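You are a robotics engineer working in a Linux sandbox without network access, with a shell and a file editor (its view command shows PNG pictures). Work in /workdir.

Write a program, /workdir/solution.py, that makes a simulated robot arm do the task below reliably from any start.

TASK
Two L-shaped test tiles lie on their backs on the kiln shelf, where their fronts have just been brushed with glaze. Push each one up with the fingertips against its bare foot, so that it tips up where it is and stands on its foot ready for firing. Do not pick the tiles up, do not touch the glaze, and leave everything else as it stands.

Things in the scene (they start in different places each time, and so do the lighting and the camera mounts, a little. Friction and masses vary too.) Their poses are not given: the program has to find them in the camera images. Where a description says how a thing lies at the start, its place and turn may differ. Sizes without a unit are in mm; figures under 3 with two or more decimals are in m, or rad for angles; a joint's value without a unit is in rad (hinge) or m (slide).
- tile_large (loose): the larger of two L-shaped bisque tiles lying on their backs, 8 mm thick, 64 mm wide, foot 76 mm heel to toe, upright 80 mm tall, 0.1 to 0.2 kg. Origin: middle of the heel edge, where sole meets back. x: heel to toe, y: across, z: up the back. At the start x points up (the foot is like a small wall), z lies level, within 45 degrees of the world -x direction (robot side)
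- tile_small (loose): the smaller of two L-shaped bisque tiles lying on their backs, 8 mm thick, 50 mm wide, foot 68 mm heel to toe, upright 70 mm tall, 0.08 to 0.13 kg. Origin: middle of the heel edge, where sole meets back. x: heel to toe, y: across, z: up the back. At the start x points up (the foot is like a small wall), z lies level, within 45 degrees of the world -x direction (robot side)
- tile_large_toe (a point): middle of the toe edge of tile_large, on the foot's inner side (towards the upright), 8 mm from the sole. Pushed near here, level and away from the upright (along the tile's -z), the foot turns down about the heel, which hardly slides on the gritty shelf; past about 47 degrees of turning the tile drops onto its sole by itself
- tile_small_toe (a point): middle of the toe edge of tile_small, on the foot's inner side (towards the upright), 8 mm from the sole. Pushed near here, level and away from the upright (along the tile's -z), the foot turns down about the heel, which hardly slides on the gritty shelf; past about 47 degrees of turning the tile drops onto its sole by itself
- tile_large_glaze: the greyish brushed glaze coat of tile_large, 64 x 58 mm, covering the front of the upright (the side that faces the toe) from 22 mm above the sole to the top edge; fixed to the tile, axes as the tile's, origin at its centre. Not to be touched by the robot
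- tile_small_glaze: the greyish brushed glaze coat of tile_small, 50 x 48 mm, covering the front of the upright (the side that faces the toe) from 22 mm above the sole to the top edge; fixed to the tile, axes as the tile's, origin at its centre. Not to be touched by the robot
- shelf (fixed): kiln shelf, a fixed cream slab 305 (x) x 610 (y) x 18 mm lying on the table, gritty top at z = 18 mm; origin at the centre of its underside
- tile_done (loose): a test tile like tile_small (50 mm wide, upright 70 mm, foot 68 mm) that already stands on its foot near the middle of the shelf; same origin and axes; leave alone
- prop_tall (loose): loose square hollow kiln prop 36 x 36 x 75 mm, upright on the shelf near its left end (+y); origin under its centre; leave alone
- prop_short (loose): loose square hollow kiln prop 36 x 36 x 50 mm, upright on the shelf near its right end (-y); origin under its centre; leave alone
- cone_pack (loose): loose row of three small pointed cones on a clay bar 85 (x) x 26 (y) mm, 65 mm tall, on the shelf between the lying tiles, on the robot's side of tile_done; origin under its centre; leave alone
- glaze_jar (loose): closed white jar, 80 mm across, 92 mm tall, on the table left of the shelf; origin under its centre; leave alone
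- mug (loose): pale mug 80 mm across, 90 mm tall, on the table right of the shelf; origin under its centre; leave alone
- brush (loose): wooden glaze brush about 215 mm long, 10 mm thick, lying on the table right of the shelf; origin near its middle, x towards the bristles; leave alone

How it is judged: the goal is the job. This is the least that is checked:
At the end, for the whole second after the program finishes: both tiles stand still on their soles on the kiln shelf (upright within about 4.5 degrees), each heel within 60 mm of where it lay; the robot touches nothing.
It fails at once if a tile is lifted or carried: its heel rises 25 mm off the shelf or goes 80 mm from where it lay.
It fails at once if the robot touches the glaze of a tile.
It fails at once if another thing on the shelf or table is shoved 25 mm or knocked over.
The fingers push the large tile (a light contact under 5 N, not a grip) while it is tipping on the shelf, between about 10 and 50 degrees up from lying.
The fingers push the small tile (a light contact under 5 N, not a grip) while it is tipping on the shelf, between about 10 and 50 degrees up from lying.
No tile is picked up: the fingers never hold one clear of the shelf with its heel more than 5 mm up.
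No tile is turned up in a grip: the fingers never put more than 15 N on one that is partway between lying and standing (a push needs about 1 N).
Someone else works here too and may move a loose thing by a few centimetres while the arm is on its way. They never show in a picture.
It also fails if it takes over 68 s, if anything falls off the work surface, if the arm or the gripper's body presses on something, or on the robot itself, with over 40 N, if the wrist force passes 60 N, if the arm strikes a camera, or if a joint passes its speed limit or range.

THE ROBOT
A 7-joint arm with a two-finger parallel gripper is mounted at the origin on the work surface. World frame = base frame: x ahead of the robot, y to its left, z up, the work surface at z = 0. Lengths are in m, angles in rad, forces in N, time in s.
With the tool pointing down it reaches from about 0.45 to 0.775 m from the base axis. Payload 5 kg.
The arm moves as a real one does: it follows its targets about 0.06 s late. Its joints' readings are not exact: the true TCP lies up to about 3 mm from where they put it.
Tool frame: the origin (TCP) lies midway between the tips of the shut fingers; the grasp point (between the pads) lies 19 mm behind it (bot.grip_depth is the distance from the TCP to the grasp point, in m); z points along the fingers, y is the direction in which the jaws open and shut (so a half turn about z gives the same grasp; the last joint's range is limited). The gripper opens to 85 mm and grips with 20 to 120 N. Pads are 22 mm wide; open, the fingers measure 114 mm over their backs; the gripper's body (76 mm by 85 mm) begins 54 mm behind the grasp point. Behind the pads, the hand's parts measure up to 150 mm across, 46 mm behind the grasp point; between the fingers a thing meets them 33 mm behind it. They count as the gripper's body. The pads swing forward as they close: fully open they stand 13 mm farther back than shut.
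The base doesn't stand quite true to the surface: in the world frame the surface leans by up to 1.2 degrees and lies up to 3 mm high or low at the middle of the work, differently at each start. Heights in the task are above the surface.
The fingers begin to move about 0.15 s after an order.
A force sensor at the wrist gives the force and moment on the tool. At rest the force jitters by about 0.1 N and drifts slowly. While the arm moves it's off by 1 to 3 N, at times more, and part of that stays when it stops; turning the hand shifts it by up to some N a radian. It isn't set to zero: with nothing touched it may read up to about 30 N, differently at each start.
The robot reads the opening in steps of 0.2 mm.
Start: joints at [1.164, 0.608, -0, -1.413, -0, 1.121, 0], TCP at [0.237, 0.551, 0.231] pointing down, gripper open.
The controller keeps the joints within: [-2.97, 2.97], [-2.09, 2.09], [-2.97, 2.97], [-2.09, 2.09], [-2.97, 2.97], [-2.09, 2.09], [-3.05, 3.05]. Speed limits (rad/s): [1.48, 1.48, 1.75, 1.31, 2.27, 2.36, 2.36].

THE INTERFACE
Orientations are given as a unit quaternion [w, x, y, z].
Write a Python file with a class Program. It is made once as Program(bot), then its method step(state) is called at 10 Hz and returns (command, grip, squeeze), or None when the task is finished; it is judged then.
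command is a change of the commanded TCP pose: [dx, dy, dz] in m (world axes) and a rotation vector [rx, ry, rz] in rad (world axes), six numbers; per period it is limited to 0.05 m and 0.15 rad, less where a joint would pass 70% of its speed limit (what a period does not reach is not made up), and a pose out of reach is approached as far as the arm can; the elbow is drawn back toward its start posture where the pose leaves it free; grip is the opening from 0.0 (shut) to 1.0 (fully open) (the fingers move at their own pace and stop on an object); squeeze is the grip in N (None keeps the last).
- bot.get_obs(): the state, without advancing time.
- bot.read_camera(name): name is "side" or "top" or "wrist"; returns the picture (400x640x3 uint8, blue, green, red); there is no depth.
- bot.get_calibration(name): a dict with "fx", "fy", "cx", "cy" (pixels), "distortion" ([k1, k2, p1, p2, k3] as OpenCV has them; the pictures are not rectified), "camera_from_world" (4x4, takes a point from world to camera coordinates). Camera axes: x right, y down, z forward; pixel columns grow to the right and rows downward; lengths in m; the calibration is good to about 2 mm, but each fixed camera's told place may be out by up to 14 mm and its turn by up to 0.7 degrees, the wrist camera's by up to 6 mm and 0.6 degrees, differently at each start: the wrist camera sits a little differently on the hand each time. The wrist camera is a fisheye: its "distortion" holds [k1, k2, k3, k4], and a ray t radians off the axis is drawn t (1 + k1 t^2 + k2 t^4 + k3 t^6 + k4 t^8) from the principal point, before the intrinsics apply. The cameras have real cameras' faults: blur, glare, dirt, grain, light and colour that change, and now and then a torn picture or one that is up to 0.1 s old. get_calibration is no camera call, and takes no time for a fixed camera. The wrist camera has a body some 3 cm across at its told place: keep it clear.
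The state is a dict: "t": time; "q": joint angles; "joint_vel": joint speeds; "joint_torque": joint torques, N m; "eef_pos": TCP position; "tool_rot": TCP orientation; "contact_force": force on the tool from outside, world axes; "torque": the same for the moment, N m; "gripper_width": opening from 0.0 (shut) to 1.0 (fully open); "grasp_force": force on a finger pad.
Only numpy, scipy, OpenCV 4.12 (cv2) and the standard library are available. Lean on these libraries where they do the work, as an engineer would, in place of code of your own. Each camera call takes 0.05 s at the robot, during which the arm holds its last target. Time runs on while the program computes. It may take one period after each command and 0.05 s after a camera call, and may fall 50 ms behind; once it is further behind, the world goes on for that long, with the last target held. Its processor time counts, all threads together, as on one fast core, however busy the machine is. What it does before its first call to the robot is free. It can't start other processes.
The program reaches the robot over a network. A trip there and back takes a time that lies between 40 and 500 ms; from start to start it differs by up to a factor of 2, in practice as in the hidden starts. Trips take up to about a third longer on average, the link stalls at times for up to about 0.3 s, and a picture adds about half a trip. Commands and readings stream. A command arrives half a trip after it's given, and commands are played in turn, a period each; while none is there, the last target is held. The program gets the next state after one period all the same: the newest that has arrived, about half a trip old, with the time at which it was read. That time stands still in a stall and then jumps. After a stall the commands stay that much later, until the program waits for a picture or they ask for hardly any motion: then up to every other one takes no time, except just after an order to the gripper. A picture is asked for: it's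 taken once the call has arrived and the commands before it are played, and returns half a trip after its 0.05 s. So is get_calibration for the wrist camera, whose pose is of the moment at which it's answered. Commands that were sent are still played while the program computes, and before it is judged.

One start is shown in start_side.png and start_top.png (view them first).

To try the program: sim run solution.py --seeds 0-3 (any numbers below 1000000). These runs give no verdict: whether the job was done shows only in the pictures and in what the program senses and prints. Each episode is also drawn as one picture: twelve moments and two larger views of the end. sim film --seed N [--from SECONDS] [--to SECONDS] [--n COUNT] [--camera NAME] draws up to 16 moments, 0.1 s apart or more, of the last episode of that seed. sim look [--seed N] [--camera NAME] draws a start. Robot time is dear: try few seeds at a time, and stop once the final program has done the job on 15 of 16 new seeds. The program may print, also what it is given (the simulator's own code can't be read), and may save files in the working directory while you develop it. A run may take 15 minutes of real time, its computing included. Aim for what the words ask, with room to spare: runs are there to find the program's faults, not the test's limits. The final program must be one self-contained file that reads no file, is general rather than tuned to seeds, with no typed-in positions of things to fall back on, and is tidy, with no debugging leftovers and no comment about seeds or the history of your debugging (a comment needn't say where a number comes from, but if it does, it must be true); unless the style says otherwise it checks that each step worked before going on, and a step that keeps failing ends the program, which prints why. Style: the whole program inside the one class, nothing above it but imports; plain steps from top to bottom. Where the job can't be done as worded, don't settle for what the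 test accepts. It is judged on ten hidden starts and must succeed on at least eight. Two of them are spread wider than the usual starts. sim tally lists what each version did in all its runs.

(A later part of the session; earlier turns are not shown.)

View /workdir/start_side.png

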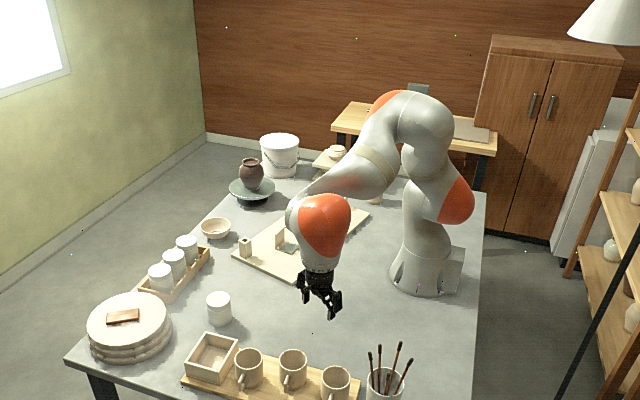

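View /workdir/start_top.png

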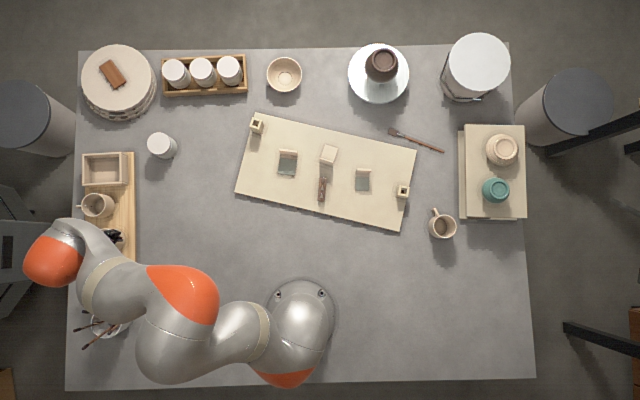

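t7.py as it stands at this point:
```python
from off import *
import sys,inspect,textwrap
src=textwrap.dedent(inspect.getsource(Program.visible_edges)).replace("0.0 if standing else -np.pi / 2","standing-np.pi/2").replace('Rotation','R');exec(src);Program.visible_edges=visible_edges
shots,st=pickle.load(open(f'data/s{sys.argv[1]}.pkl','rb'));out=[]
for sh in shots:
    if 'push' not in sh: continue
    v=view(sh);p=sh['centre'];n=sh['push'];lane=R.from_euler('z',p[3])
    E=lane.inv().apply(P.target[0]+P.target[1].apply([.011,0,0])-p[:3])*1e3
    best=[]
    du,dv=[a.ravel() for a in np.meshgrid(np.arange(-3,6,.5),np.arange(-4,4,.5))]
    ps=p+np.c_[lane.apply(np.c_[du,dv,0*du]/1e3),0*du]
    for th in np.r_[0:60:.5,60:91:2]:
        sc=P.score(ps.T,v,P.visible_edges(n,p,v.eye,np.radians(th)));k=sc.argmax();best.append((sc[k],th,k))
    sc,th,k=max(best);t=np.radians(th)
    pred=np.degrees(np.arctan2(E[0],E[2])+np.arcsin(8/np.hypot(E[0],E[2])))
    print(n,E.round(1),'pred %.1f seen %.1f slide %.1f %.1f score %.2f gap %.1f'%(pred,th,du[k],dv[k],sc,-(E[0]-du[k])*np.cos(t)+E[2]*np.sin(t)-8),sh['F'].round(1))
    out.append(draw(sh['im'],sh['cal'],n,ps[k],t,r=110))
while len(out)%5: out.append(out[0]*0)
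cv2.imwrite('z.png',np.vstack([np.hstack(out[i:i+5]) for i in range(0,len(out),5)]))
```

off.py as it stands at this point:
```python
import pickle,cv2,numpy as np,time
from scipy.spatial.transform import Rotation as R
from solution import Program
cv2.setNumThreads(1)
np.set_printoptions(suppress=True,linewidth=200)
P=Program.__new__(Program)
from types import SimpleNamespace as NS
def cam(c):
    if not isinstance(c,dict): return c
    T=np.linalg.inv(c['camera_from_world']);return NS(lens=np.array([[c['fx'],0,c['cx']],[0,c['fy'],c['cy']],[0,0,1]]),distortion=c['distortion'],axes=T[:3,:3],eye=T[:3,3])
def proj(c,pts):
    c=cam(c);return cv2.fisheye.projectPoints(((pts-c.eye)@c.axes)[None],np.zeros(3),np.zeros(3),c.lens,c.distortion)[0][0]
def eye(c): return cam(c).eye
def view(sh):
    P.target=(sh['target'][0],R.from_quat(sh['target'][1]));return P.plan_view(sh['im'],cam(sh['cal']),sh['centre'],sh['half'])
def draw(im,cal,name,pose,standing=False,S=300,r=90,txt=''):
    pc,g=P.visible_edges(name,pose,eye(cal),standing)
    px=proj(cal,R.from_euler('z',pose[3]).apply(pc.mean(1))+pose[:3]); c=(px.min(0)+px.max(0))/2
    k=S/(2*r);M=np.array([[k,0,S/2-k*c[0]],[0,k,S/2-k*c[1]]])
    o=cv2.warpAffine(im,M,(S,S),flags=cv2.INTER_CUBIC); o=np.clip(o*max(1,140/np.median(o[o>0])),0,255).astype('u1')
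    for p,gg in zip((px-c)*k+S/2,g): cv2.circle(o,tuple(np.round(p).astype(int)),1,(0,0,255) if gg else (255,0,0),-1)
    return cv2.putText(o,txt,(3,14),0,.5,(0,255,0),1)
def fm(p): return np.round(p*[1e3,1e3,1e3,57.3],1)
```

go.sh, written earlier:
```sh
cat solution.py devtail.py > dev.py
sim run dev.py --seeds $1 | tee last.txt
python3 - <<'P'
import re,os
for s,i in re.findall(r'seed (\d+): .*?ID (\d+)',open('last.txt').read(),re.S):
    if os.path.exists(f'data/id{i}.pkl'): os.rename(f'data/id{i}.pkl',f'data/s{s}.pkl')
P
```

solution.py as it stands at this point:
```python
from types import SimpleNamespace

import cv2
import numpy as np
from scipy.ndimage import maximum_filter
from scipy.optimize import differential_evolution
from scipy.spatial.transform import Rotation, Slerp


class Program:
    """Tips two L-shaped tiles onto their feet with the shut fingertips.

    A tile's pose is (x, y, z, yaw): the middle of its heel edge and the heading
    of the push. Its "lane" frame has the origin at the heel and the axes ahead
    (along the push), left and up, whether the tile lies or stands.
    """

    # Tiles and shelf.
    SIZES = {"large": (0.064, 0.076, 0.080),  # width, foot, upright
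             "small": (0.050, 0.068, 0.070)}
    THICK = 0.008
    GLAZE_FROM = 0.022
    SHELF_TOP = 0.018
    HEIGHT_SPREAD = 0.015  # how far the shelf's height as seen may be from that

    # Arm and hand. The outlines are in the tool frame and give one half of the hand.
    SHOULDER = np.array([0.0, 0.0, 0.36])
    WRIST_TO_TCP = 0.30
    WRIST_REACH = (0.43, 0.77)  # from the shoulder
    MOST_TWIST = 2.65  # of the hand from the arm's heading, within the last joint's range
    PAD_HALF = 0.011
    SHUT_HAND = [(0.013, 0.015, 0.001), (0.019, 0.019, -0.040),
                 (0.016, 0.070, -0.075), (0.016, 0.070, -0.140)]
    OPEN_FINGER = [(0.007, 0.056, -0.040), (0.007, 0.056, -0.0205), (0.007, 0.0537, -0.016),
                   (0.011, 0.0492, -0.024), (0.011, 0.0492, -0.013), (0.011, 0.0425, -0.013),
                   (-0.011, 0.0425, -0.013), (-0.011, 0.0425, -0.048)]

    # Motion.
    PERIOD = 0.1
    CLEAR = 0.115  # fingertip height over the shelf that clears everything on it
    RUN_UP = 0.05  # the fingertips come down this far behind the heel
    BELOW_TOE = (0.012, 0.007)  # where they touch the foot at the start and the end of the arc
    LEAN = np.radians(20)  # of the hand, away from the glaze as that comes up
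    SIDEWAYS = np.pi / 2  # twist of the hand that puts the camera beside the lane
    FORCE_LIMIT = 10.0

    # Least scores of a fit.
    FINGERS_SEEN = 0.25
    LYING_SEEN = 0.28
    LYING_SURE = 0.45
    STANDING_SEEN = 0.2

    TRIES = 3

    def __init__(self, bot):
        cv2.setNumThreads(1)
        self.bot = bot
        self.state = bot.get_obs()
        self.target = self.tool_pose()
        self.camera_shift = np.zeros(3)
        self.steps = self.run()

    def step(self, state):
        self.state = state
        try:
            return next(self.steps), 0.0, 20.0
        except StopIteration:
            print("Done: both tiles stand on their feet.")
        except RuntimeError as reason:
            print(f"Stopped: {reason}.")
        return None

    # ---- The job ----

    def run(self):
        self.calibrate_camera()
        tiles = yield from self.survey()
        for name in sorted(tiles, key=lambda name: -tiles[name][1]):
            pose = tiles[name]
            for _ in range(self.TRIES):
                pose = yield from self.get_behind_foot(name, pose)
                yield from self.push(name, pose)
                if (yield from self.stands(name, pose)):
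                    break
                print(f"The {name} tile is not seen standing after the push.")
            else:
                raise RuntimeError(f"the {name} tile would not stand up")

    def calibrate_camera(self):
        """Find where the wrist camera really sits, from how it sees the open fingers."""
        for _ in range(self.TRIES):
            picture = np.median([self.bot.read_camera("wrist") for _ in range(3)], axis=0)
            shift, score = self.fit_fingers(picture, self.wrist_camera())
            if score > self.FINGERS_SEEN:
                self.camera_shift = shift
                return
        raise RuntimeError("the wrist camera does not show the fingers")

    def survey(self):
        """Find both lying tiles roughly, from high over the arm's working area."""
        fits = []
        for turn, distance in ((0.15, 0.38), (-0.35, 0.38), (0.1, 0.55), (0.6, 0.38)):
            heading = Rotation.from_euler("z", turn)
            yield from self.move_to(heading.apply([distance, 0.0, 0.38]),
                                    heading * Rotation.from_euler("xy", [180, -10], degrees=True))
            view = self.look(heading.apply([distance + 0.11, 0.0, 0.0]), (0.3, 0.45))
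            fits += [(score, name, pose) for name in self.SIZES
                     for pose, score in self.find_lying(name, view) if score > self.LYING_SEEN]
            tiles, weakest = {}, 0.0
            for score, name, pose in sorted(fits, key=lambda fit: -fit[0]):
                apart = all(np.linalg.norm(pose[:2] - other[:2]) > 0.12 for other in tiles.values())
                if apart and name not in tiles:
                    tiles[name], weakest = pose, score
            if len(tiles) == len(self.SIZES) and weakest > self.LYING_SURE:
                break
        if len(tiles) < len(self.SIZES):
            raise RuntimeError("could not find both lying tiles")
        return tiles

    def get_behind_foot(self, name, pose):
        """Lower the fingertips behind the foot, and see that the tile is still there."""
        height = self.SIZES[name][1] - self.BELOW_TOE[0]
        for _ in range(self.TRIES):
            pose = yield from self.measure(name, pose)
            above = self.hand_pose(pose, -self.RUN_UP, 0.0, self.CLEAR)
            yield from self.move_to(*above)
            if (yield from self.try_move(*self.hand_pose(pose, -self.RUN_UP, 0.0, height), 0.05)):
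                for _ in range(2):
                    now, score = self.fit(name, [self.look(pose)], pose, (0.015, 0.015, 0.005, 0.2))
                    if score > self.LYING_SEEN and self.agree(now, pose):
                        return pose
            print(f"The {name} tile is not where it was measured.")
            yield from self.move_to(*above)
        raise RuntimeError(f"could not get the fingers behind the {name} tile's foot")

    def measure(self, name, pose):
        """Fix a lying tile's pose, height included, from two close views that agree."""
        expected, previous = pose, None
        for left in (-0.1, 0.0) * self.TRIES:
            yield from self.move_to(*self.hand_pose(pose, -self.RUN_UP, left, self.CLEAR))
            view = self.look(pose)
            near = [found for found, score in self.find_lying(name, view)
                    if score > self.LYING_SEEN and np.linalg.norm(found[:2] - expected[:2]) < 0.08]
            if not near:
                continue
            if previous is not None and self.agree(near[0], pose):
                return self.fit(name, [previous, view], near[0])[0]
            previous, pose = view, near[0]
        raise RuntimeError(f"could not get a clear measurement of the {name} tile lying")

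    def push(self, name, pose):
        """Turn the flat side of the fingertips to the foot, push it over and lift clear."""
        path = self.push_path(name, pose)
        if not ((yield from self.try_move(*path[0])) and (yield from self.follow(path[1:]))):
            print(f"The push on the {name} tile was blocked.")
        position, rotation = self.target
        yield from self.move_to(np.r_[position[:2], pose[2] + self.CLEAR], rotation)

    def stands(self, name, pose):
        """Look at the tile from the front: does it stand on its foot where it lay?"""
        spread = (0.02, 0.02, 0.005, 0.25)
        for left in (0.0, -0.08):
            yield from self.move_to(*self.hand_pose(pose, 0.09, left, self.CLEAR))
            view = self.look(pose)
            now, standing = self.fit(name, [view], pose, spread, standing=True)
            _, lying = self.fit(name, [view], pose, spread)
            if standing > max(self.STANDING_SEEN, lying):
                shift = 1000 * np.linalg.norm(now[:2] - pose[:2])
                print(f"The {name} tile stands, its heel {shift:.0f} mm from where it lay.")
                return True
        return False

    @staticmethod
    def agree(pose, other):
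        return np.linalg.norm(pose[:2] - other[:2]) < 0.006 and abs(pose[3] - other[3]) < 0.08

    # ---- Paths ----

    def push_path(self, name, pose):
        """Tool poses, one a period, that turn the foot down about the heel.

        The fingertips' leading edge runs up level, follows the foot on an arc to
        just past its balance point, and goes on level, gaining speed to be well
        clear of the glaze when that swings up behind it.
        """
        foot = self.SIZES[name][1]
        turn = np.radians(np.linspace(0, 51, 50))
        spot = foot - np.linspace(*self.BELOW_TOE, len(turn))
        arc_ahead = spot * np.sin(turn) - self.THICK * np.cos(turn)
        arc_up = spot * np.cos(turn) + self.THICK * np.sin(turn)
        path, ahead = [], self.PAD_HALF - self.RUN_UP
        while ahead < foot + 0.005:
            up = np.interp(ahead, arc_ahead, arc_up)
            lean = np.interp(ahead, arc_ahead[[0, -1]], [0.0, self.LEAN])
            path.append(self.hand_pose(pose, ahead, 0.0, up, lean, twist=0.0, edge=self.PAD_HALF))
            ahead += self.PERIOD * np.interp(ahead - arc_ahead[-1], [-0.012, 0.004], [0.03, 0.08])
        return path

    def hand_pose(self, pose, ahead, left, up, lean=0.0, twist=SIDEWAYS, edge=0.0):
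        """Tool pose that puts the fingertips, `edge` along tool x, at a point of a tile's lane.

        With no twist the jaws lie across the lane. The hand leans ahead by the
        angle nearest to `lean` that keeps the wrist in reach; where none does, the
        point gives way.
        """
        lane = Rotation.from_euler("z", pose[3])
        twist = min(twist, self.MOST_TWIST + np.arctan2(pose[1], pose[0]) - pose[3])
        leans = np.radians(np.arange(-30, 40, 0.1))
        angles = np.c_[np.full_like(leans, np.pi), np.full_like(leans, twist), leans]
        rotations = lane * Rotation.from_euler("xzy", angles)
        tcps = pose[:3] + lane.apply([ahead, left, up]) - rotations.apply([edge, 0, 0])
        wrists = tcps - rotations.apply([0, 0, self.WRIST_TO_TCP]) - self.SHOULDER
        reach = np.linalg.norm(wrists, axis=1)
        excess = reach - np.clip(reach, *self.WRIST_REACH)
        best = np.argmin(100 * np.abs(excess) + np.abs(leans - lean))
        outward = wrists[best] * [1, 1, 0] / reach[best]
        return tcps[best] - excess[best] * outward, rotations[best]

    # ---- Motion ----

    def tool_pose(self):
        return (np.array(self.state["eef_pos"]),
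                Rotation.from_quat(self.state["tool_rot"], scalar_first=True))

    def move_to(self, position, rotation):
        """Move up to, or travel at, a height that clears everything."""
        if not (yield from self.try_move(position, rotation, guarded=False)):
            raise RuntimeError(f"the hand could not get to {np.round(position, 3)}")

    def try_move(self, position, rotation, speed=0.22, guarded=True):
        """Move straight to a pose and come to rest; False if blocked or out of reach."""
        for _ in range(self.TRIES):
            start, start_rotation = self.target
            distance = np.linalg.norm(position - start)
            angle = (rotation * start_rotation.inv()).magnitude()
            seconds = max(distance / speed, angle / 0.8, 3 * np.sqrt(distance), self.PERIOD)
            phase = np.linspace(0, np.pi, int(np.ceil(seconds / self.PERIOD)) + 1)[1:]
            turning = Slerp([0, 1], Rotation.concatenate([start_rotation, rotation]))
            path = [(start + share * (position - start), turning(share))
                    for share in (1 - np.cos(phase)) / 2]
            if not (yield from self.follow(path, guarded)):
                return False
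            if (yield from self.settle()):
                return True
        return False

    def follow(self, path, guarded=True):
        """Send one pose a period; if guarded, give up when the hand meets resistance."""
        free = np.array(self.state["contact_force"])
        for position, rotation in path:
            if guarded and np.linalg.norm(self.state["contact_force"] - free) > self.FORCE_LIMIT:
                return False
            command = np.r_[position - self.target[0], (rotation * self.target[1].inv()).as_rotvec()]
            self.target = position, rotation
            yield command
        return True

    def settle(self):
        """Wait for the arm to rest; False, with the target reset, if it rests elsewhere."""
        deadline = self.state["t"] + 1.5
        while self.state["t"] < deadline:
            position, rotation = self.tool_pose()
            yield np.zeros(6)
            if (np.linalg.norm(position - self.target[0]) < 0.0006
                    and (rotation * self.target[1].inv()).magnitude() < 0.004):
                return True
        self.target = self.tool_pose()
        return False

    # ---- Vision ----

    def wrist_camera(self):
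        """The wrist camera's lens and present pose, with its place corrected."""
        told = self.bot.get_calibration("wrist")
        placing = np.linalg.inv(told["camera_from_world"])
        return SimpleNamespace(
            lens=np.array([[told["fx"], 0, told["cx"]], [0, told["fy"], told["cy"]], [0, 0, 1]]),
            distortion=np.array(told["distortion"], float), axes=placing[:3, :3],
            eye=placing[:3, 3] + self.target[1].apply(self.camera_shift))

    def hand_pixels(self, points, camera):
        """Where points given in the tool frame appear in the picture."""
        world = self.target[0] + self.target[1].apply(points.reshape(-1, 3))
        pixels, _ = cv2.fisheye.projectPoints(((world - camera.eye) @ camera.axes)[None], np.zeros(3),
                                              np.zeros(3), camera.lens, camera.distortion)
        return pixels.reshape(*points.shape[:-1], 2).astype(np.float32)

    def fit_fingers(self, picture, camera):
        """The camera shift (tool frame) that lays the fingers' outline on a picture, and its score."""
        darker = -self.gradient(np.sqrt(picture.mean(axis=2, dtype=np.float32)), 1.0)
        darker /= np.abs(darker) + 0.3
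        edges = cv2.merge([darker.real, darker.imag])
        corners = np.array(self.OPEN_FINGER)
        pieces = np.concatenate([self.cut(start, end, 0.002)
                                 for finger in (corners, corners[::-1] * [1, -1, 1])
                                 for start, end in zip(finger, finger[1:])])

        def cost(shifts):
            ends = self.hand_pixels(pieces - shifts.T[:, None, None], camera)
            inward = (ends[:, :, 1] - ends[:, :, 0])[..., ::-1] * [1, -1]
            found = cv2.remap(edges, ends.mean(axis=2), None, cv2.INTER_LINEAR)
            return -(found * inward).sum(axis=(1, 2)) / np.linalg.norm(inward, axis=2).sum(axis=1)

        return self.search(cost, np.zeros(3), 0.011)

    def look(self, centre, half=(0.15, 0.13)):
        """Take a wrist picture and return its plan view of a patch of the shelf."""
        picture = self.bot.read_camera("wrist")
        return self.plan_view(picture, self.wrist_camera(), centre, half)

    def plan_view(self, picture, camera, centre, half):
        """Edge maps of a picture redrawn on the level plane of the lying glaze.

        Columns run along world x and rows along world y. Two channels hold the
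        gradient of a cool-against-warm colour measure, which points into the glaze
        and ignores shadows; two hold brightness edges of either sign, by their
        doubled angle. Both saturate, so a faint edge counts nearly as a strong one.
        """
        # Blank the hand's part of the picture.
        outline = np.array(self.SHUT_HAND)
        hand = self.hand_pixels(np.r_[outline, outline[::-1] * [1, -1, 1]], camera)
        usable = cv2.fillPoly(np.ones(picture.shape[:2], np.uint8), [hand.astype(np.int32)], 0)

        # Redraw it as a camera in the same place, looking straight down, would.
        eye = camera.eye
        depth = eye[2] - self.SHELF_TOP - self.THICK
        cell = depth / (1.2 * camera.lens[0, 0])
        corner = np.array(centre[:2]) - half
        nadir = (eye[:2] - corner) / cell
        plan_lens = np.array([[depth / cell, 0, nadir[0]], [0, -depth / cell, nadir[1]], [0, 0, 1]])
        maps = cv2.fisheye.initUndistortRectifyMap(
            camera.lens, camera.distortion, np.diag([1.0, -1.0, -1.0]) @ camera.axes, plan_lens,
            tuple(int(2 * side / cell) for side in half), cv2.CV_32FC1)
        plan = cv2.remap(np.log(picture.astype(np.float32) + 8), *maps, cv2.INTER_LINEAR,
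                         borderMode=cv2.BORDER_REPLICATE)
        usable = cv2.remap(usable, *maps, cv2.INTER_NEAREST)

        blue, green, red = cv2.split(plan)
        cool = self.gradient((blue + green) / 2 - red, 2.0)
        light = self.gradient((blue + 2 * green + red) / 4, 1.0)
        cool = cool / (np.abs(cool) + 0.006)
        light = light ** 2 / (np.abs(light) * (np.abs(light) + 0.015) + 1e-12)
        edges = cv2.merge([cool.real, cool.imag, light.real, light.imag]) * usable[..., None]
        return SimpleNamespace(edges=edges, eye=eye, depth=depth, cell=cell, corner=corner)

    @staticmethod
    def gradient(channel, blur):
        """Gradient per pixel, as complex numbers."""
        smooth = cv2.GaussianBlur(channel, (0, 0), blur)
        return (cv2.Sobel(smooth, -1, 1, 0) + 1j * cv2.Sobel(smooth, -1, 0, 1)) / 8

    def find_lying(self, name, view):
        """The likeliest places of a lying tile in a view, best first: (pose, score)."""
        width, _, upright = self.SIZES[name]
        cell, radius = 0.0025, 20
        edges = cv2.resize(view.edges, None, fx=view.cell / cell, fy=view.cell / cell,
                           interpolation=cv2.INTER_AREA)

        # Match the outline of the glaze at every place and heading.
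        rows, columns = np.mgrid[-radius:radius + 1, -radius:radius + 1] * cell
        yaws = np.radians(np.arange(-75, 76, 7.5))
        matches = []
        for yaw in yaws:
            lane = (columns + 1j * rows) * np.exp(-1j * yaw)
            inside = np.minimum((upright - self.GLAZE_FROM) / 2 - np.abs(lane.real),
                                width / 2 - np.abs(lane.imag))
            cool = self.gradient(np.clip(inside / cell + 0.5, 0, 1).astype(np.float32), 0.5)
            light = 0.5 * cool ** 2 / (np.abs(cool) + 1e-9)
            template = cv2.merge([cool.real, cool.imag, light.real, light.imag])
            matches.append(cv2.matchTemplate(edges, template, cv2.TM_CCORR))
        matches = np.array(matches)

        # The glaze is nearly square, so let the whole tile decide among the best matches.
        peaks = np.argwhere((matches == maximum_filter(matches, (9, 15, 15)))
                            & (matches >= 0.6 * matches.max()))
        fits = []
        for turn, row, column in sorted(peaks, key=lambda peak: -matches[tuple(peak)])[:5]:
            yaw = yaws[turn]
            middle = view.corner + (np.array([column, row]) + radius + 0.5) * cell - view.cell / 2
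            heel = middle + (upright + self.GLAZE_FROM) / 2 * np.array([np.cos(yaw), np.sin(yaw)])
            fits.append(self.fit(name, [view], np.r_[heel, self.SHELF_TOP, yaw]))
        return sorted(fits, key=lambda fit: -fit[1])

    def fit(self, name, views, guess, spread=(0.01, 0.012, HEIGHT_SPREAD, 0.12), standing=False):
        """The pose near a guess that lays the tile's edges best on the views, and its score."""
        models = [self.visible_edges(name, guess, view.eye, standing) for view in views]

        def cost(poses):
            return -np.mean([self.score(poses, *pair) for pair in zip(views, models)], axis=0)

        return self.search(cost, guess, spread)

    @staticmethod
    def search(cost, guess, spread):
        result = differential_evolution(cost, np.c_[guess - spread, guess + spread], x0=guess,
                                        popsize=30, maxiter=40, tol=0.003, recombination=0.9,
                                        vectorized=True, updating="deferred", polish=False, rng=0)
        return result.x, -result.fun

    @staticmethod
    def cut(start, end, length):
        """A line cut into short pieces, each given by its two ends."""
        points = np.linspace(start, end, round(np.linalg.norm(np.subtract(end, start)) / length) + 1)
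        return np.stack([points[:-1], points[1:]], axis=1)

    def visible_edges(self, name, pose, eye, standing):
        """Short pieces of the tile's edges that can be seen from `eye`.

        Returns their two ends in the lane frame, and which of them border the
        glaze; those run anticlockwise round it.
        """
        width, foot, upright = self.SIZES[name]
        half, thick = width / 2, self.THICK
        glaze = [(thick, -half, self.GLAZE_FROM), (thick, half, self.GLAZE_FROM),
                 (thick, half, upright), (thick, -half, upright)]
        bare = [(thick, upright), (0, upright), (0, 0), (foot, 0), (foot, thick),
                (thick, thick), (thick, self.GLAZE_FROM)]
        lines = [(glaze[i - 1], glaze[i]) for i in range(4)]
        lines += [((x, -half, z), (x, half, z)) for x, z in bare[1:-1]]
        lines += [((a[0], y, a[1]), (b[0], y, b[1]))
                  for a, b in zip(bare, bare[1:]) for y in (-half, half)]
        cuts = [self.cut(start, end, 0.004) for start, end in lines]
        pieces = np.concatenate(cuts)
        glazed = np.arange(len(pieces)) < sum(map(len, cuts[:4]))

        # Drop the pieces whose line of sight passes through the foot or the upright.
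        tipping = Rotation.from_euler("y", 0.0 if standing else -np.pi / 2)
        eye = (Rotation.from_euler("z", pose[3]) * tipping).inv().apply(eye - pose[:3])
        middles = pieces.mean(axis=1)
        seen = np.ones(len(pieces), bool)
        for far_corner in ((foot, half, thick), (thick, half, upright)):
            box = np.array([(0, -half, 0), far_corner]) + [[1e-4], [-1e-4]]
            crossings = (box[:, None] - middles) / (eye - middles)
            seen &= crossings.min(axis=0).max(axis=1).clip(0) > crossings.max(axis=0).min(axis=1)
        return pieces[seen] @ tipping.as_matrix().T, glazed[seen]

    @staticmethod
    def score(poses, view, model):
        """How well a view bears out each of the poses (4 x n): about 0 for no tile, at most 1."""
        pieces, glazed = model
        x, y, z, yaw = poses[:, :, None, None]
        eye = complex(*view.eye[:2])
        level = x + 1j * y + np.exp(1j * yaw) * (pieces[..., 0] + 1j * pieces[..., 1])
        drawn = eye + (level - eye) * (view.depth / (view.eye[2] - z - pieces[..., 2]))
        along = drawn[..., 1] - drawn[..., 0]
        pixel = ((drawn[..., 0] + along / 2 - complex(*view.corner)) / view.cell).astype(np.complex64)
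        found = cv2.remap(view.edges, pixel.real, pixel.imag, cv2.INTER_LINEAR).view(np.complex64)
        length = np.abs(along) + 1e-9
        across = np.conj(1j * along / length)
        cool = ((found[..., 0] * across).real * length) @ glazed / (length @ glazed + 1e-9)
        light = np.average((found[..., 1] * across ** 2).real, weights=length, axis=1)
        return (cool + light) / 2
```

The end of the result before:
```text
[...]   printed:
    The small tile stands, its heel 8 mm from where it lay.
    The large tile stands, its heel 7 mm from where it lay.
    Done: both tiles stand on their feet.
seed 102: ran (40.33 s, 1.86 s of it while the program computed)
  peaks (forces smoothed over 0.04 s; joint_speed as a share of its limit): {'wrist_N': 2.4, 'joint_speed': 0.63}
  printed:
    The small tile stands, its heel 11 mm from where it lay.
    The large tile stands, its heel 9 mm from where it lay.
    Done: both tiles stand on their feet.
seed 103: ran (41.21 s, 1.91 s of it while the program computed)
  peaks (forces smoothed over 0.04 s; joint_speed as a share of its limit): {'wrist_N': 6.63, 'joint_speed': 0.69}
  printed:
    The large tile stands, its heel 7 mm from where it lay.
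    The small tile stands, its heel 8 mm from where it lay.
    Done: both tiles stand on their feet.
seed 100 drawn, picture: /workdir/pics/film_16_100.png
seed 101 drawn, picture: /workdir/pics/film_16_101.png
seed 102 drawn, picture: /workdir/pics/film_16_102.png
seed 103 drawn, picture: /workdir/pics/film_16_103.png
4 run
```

```bash
cd /workdir; cat >> devtail.py <<'E'
    def follow(s,path,guarded=True):
        if not (getattr(s,'phase','') and guarded and np.linalg.norm(path[0][0]-path[-1][0])>.05):
            return (yield from super().follow(path,guarded))
        for i,p in enumerate(path):
            if not (yield from super().follow([p])): return False
            if i in ((12,15,18,21,23) if s.phase=='small' else (23,)):
                yield from s.settle()
                s.shots.append(dict(im=s.bot.read_camera('wrist'),cal=s.wrist_camera(),half=(.15,.13),centre=s.pp,target=(s.target[0],s.target[1].as_quat()),t=s.state['t'],fits=[],push=s.phase,F=s.state['contact_force']))
        return True
    def push_path(s,name,pose):
        s.pp=pose; return super().push_path(name,pose)
E
cp devtail.py devtail_step.py; bash go.sh 102; cp devtail_plain.py devtail.py; python3 t7.py 102
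cat > t11.py <<'E'
from off import *
import sys
for k in sys.argv[1:]:
    sh,st=pickle.load(open(f'data/s{k}.pkl','rb'))
    V=np.abs([s['joint_vel'] for s,_,_ in st])/[1.48,1.48,1.75,1.31,2.27,2.36,2.36]
    print(k,[(round(st[i][0]['t'],1),st[i][2],int(V[i].argmax())+1,round(float(V[i].max()),2)) for i in range(1,len(V)-1) if V[i].max()>.5 and V[i].max()==V[i-1:i+2].max()])
E
python3 t11.py 102 6 18 23 24 28
```

View /workdir/pics/film_16_102.png

```text
seed 102: ran (44.89 s, 1.82 s of it while the program computed)
  peaks (forces smoothed over 0.04 s; joint_speed as a share of its limit): {'wrist_N': 8.07, 'joint_speed': 0.63}
  printed:
    ID 41569283
    cam [-1.9 -0.2 -2.8] 0.59
    3.8 large [ 583.5 -122.9    3.4   22.3] [0.51, 0.44, 0.38, 0.34]
    3.8 small [459.5 173.7   4.8   7.8] [0.61, 0.54, 0.34]
    7.3 small [457.8 173.1  12.4   7.5] [0.55, 0.43]
    9.2 small [459.1 171.3   8.4   7.4] [0.59, 0.42]
         joint [458.2 172.7  12.9   7.5] 0.55
         lie?  [458.5 172.7  13.6   8.1] 0.45
         STAND [466.2 173.7  13.4   7.7] 0.57
         lie?  [472.1 171.7   8.8   8. ] 0.17
    The small tile stands, its heel 8 mm from where it lay.
    28.1 large [ 578.2 -120.5    8.9   22.6] [0.54, 0.33]
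    30.0 large [ 579.9 -121.9    4.    22.5] [0.62, 0.32]
         joint [ 578.6 -120.5    8.6   22.7] 0.56
         lie?  [ 579.5 -121.7    7.9   22.6] 0.48
         STAND [ 588.2 -118.1    9.2   23.2] 0.55
         lie?  [ 595.3 -116.4   10.1   23.2] 0.22
    The large tile stands, its heel 10 mm from where it lay.
    Done: both tiles stand on their feet.
seed 102 drawn, picture: /workdir/pics/film_17_102.png
1 run
small [ 0.   0.  57.3] pred 8.0 seen 3.5 slide 4.5 0.0 score 0.24 gap -0.0 [ 8.6 -7.1 -1.4]
small [ 9.   0.  57.5] pred 16.8 seen 11.5 slide 5.0 -0.5 score 0.21 gap -0.5 [ 8.9 -6.6 -1.2]
small [18.  -0.  56.2] pred 25.5 seen 21.0 slide 4.5 0.5 score 0.18 gap -0.5 [ 9.1 -7.1 -1.2]
small [27.  -0.  53.5] pred 34.5 seen 30.0 slide 5.0 0.0 score 0.16 gap -0.3 [ 9.3 -6.5 -1.4]
small [33.  -0.  50.7] pred 40.6 seen 37.0 slide 4.5 0.0 score 0.15 gap -0.2 [ 9.1 -6.9 -1.5]
large [33.   0.  59.4] pred 35.8 seen 31.5 slide 5.5 -0.5 score 0.18 gap -0.4 [ 9.1 -7.1 -1.3]
102 [(6.1, '', 7, 0.63)]
6 [(5.9, '', 7, 0.56), (25.3, '', 4, 0.56), (36.5, '', 7, 0.51)]
18 [(6.5, '', 7, 0.6)]
23 [(6.3, '', 7, 0.53), (6.6, '', 7, 0.65)]
24 [(6.7, '', 7, 0.52)]
28 [(6.2, '', 7, 0.55), (37.6, '', 7, 0.5)]
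```

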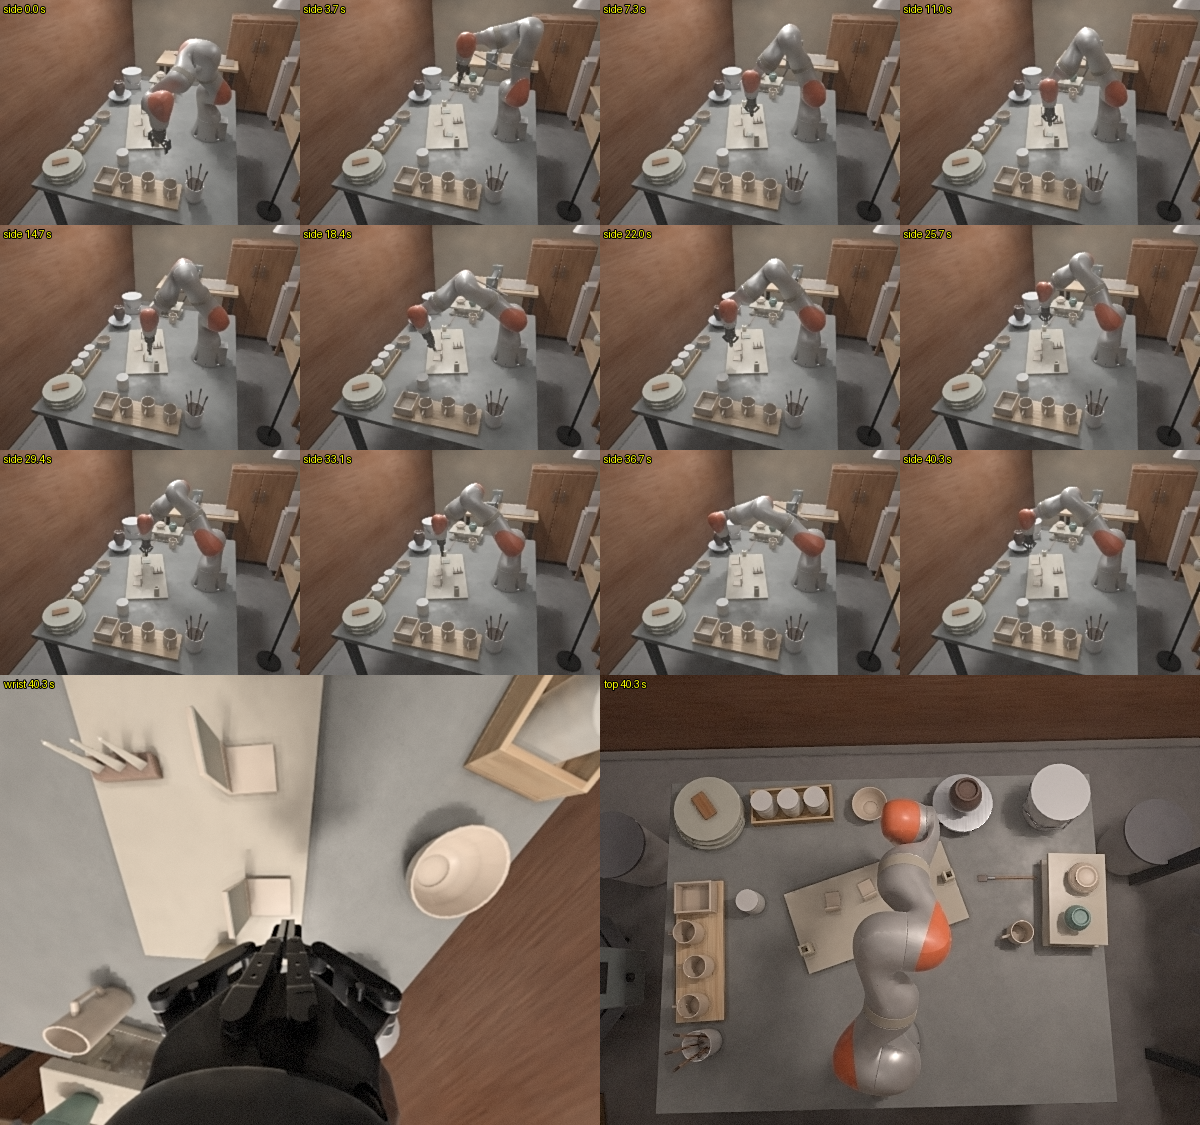

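```bash
cd /workdir; python3 - <<'E'
s=open('solution.py').read()
def rep(a,b):
    global s
    assert a in s,a
    s=s.replace(a,b)
rep("BELOW_TOE = (0.012, 0.007)  # where they touch the foot at the start and the end of the arc","BELOW_TOE = 0.007  # where they touch the foot as it passes its balance point")
rep("self.BELOW_TOE[0]","self.BELOW_TOE")
rep('''        clear of the glaze when that swings up behind it.
        """''','''        clear of the glaze when that swings up behind it.

        At first it creeps down the foot, so that its friction presses the heel onto
        the shelf. A hand that must lean ahead to reach would wedge the toe that
        way, so it starts lower and creeps up.
        """''')
rep('''        turn = np.radians(np.linspace(0, 51, 50))
        spot = foot - np.linspace(*self.BELOW_TOE, len(turn))
''','''        _, at_contact = self.hand_pose(pose, -self.THICK, 0.0, foot, twist=0.0, edge=self.PAD_HALF)
        forced_lean = -np.arcsin(at_contact.apply([1, 0, 0])[2])
        first = np.interp(forced_lean, np.radians([0, 12]), [0.005, 0.013])
        turn = np.radians(np.arange(-6, 52))
        spot = foot - np.interp(turn, np.radians([-6, 20, 51]), [first, 0.010, self.BELOW_TOE])
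''')
rep("angle / 0.8","angle / 0.75")
open('solution.py','w').write(s)
E
bash go.sh 101,102 | grep -v "^    [0-9]"; python3 - <<'E'
from off import *
for k in (101,102):
    sh,st=pickle.load(open(f'data/s{k}.pkl','rb'))
    for n in('large','small'):
        F=np.array([s['contact_force'] for s,_,p in st if p==n]);print(k,n,np.linalg.norm(F-np.median(F[25:33],0),axis=1).round(1)[25:60])
E
```

```text
seed 101: ran (40.46 s, 1.93 s of it while the program computed)
  peaks (forces smoothed over 0.04 s; joint_speed as a share of its limit): {'wrist_N': 2.68, 'joint_speed': 0.66}
  printed:
    ID 42600878
    cam [ 2.6 -1.6  4.7] 0.73
         joint [444.   93.1   6.3  14.9] 0.63
         lie?  [444.4  93.1   7.4  14.6] 0.51
         STAND [445.9  94.8  11.1  13. ] 0.46
         lie?  [455.6  96.4  11.2  15.7] 0.19
    The small tile stands, its heel 2 mm from where it lay.
         joint [ 505.3 -247.5    9.6   -6.9] 0.6
         lie?  [ 506.2 -249.2    7.8   -7.5] 0.5
         STAND [ 507.2 -247.2   14.5   -8.7] 0.45
         lie?  [ 514.9 -250.3   14.5   -7.4] 0.23
    The large tile stands, its heel 2 mm from where it lay.
    Done: both tiles stand on their feet.
seed 102: ran (40.53 s, 1.88 s of it while the program computed)
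  peaks (forces smoothed over 0.04 s; joint_speed as a share of its limit): {'wrist_N': 4.22, 'joint_speed': 0.61}
  printed:
    ID 41569283
    cam [-1.9 -0.2 -2.8] 0.59
         joint [458.3 172.8  12.7   7.4] 0.55
         lie?  [458.4 172.5  13.7   7.7] 0.46
         STAND [459.9 173.1  13.4   8.1] 0.57
         lie?  [465.6 171.3   9.4   8.8] 0.19
    The small tile stands, its heel 2 mm from where it lay.
         joint [ 578.9 -120.8    7.2   22.4] 0.56
         lie?  [ 579.2 -121.1    8.2   22.7] 0.48
         STAND [ 580.  -121.3    8.6   23. ] 0.54
         lie?  [ 587.  -120.1    9.5   23.8] 0.2
    The large tile stands, its heel 1 mm from where it lay.
    Done: both tiles stand on their feet.
seed 101 drawn, picture: /workdir/pics/film_19_101.png
seed 102 drawn, picture: /workdir/pics/film_19_102.png
2 run
101 large [0.5 0.6 0.7 0.3 0.5 0.5 0.3 0.3 0.5 0.5 0.6 0.8 0.5 0.7 1.  0.7 1.  0.8 0.8 0.8 0.6 0.8 0.5 0.7 0.3 0.5 0.7 0.5 0.9 1.1 1.9 0.7 0.3 0.2 2.3]
101 small [0.3 0.9 0.7 0.3 0.4 0.7 0.1 0.3 0.8 1.1 0.9 0.6 0.8 0.5 0.4 0.7 1.1 0.3 0.5 0.5 1.  1.  0.3 0.3 0.8 0.6 1.8 0.6 0.6 0.6 1.9 1.7 1.1 0.5 0.7]
102 large [1.2 0.2 0.3 0.2 0.4 0.6 0.1 0.1 0.6 0.7 0.6 0.6 0.7 0.9 0.6 0.8 1.  1.  0.7 0.6 0.9 1.1 0.7 0.5 1.  0.6 0.3 1.4 1.8 0.4 0.5 0.7 2.8 1.3 1.5]
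102 small [1.  0.3 0.5 0.4 0.6 0.6 0.7 0.6 0.4 0.4 0.8 0.8 0.5 0.7 0.9 0.8 0.4 0.5 0.5 0.5 0.7 0.3 0.4 0.7 1.2 1.4 1.6 0.7 0.2 0.6 1.1 0.7 1.1 0.6 1.6]
```

```bash
cd /workdir; sim run solution.py --seeds 200-207 | tee f1.txt | grep -v drawn; cat > ends.py <<'E'
import re,sys,cv2,numpy as np
ims=[cv2.putText(cv2.resize(cv2.imread(p)[675:],None,fx=.8,fy=.8,interpolation=cv2.INTER_AREA),s,(5,40),0,.8,(0,0,255),2) for s,p in re.findall(r'seed (\d+) drawn, picture: (\S+)',open(sys.argv[1]).read())]
cv2.imwrite('z.png',np.vstack([np.hstack(ims[i:i+2]) for i in range(0,len(ims),2)]))
E
python3 ends.py f1.txt
```

View /workdir/z.png

```text
seed 200: ran (43.09 s, 1.86 s of it while the program computed)
  peaks (forces smoothed over 0.04 s; joint_speed as a share of its limit): {'wrist_N': 5.29, 'joint_speed': 0.47}
  printed:
    The large tile stands, its heel 2 mm from where it lay.
    The small tile stands, its heel 2 mm from where it lay.
    Done: both tiles stand on their feet.
seed 201: ran (40.04 s, 1.93 s of it while the program computed)
  peaks (forces smoothed over 0.04 s; joint_speed as a share of its limit): {'wrist_N': 7.17, 'joint_speed': 0.68}
  printed:
    The large tile stands, its heel 3 mm from where it lay.
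    The small tile stands, its heel 2 mm from where it lay.
    Done: both tiles stand on their feet.
seed 202: ran (42.57 s, 1.83 s of it while the program computed)
  peaks (forces smoothed over 0.04 s; joint_speed as a share of its limit): {'wrist_N': 2.45, 'joint_speed': 0.69}
  printed:
    The small tile stands, its heel 3 mm from where it lay.
    The large tile stands, its heel 1 mm from where it lay.
    Done: both tiles stand on their feet.
seed 203: ran (41.56 s, 1.81 s of it while the program computed)
  peaks (forces smoothed over 0.04 s; joint_speed as a share of its limit): {'wrist_N': 7.38, 'joint_speed': 0.68}
  printed:
    The large tile stands, its heel 2 mm from where it lay.
    The small tile stands, its heel 2 mm from where it lay.
    Done: both tiles stand on their feet.
seed 204: ran (39.06 s, 1.87 s of it while the program computed)
  peaks (forces smoothed over 0.04 s; joint_speed as a share of its limit): {'wrist_N': 2.08, 'joint_speed': 0.45}
  printed:
    The large tile stands, its heel 1 mm from where it lay.
    The small tile stands, its heel 3 mm from where it lay.
    Done: both tiles stand on their feet.
seed 205: ran (40.61 s, 1.9 s of it while the program computed)
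  peaks (forces smoothed over 0.04 s; joint_speed as a share of its limit): {'wrist_N': 7.6, 'joint_speed': 0.66}
  printed:
    The large tile stands, its heel 3 mm from where it lay.
    The small tile stands, its heel 3 mm from where it lay.
    Done: both tiles stand on their feet.
seed 206: ran (42.98 s, 1.92 s of it while the program computed)
  peaks (forces smoothed over 0.04 s; joint_speed as a share of its limit): {'wrist_N': 7.59, 'joint_speed': 0.56}
  printed:
    The small tile stands, its heel 2 mm from where it lay.
    The large tile stands, its heel 3 mm from where it lay.
    Done: both tiles stand on their feet.
seed 207: ran (42.04 s, 1.89 s of it while the program computed)
  peaks (forces smoothed over 0.04 s; joint_speed as a share of its limit): {'wrist_N': 3.82, 'joint_speed': 0.52}
  printed:
    The small tile stands, its heel 0 mm from where it lay.
    The large tile stands, its heel 1 mm from where it lay.
    Done: both tiles stand on their feet.
8 run
```

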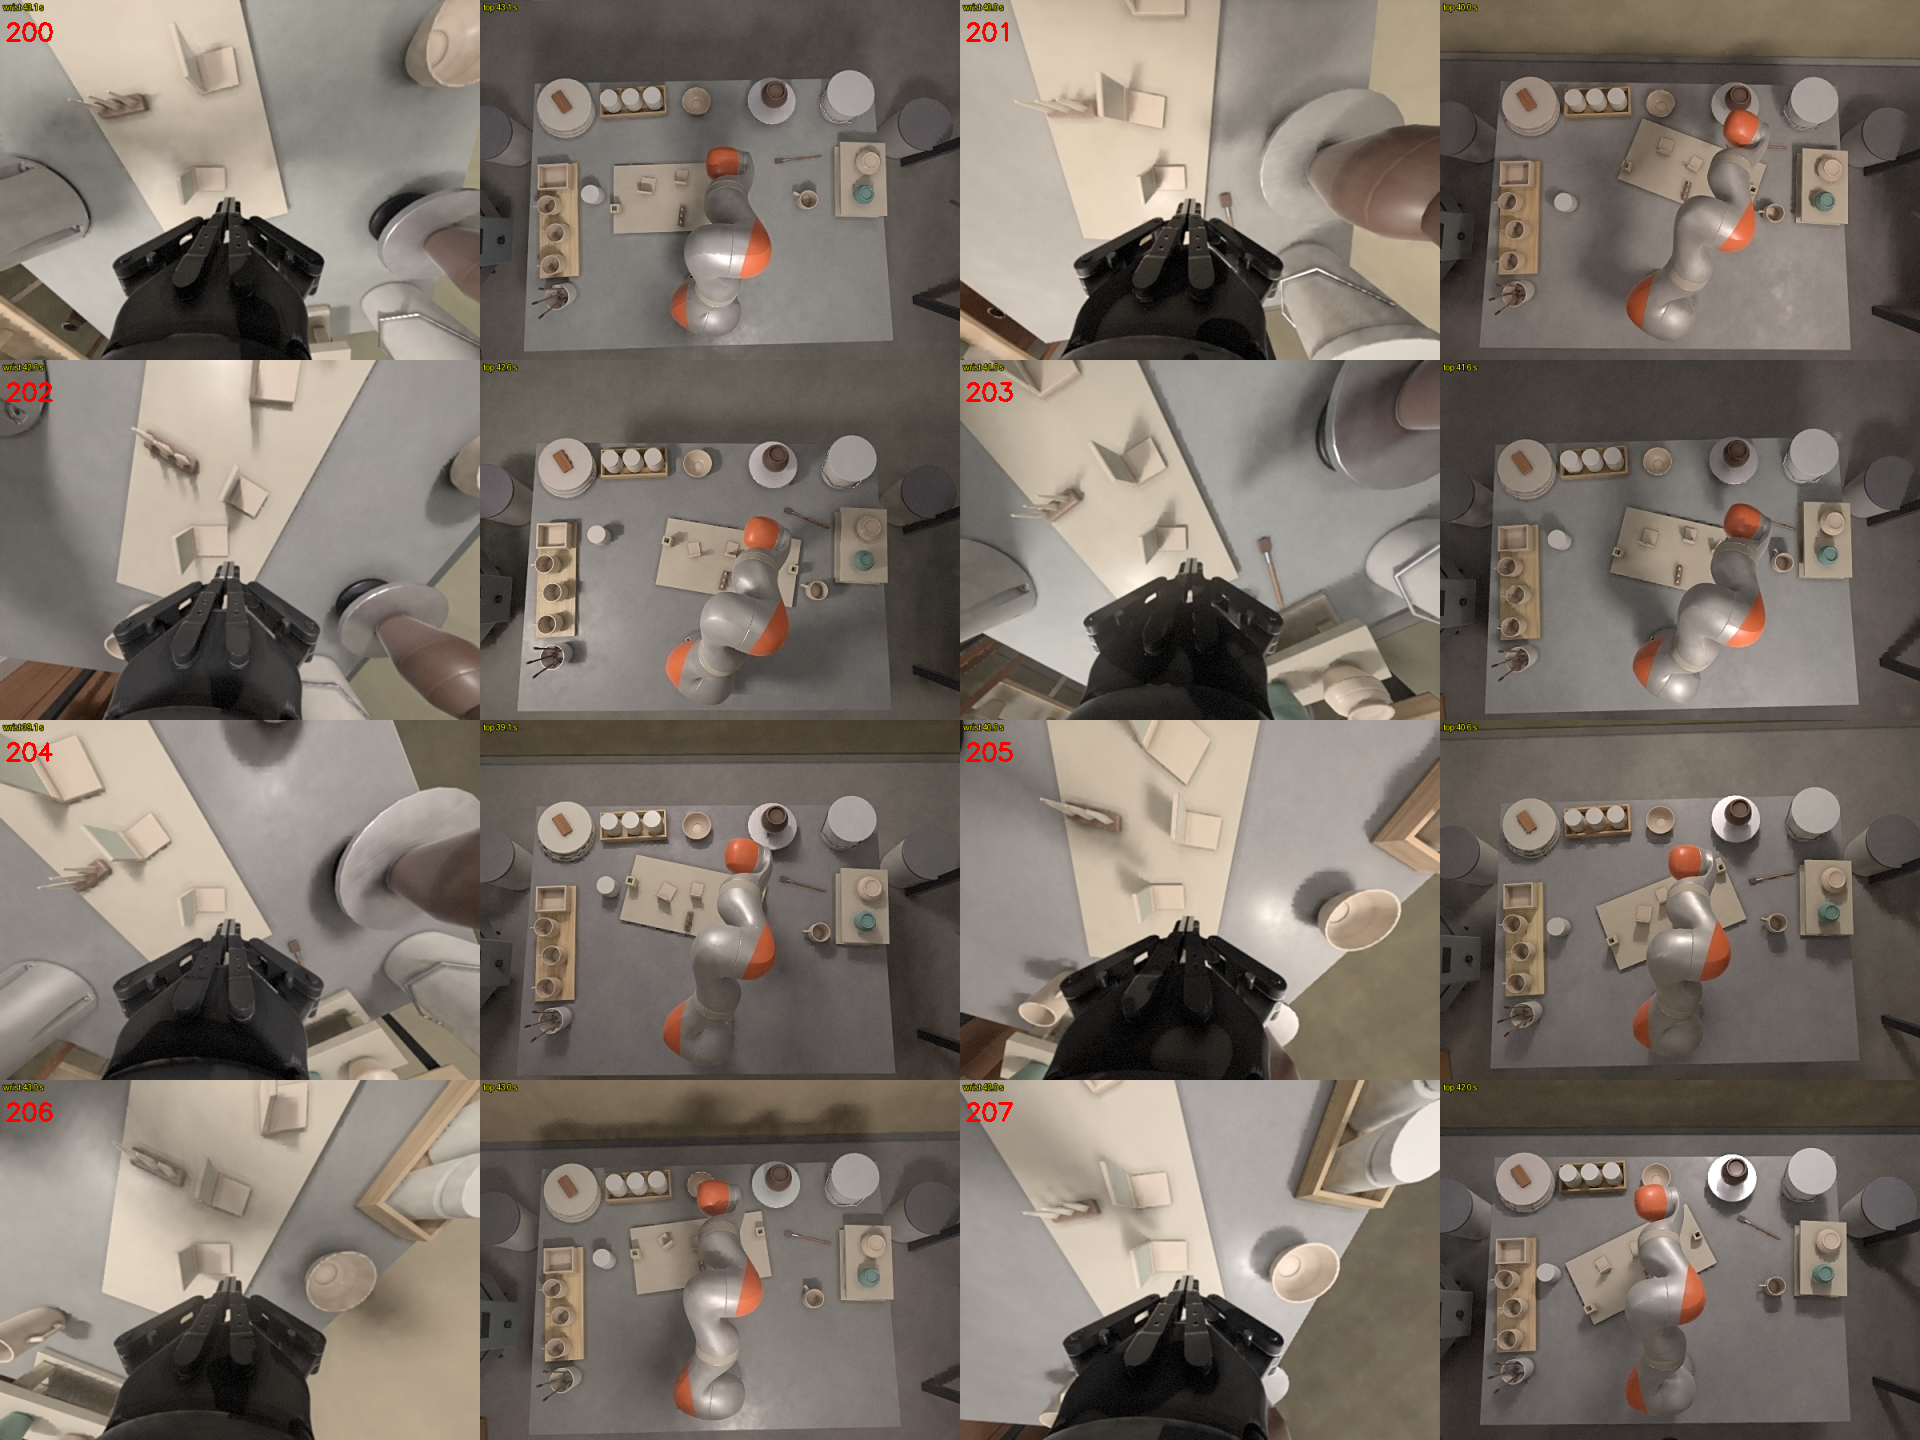

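```bash
cd /workdir; p=$(sim look --seed 1 --camera side | awk '{print $2}'); cat > t12.py <<'E'
from off import *
L=pickle.load(open('data/probe.pkl','rb'))
z=lambda a:cv2.resize(a,None,fx=8,fy=8,interpolation=cv2.INTER_CUBIC)
cv2.imwrite('z.png',np.hstack([z(L[0]['im'][35:125,340:430]),z(L[1]['im'][135:225,210:300])]))
E
python3 t12.py
```

View /workdir/z.png

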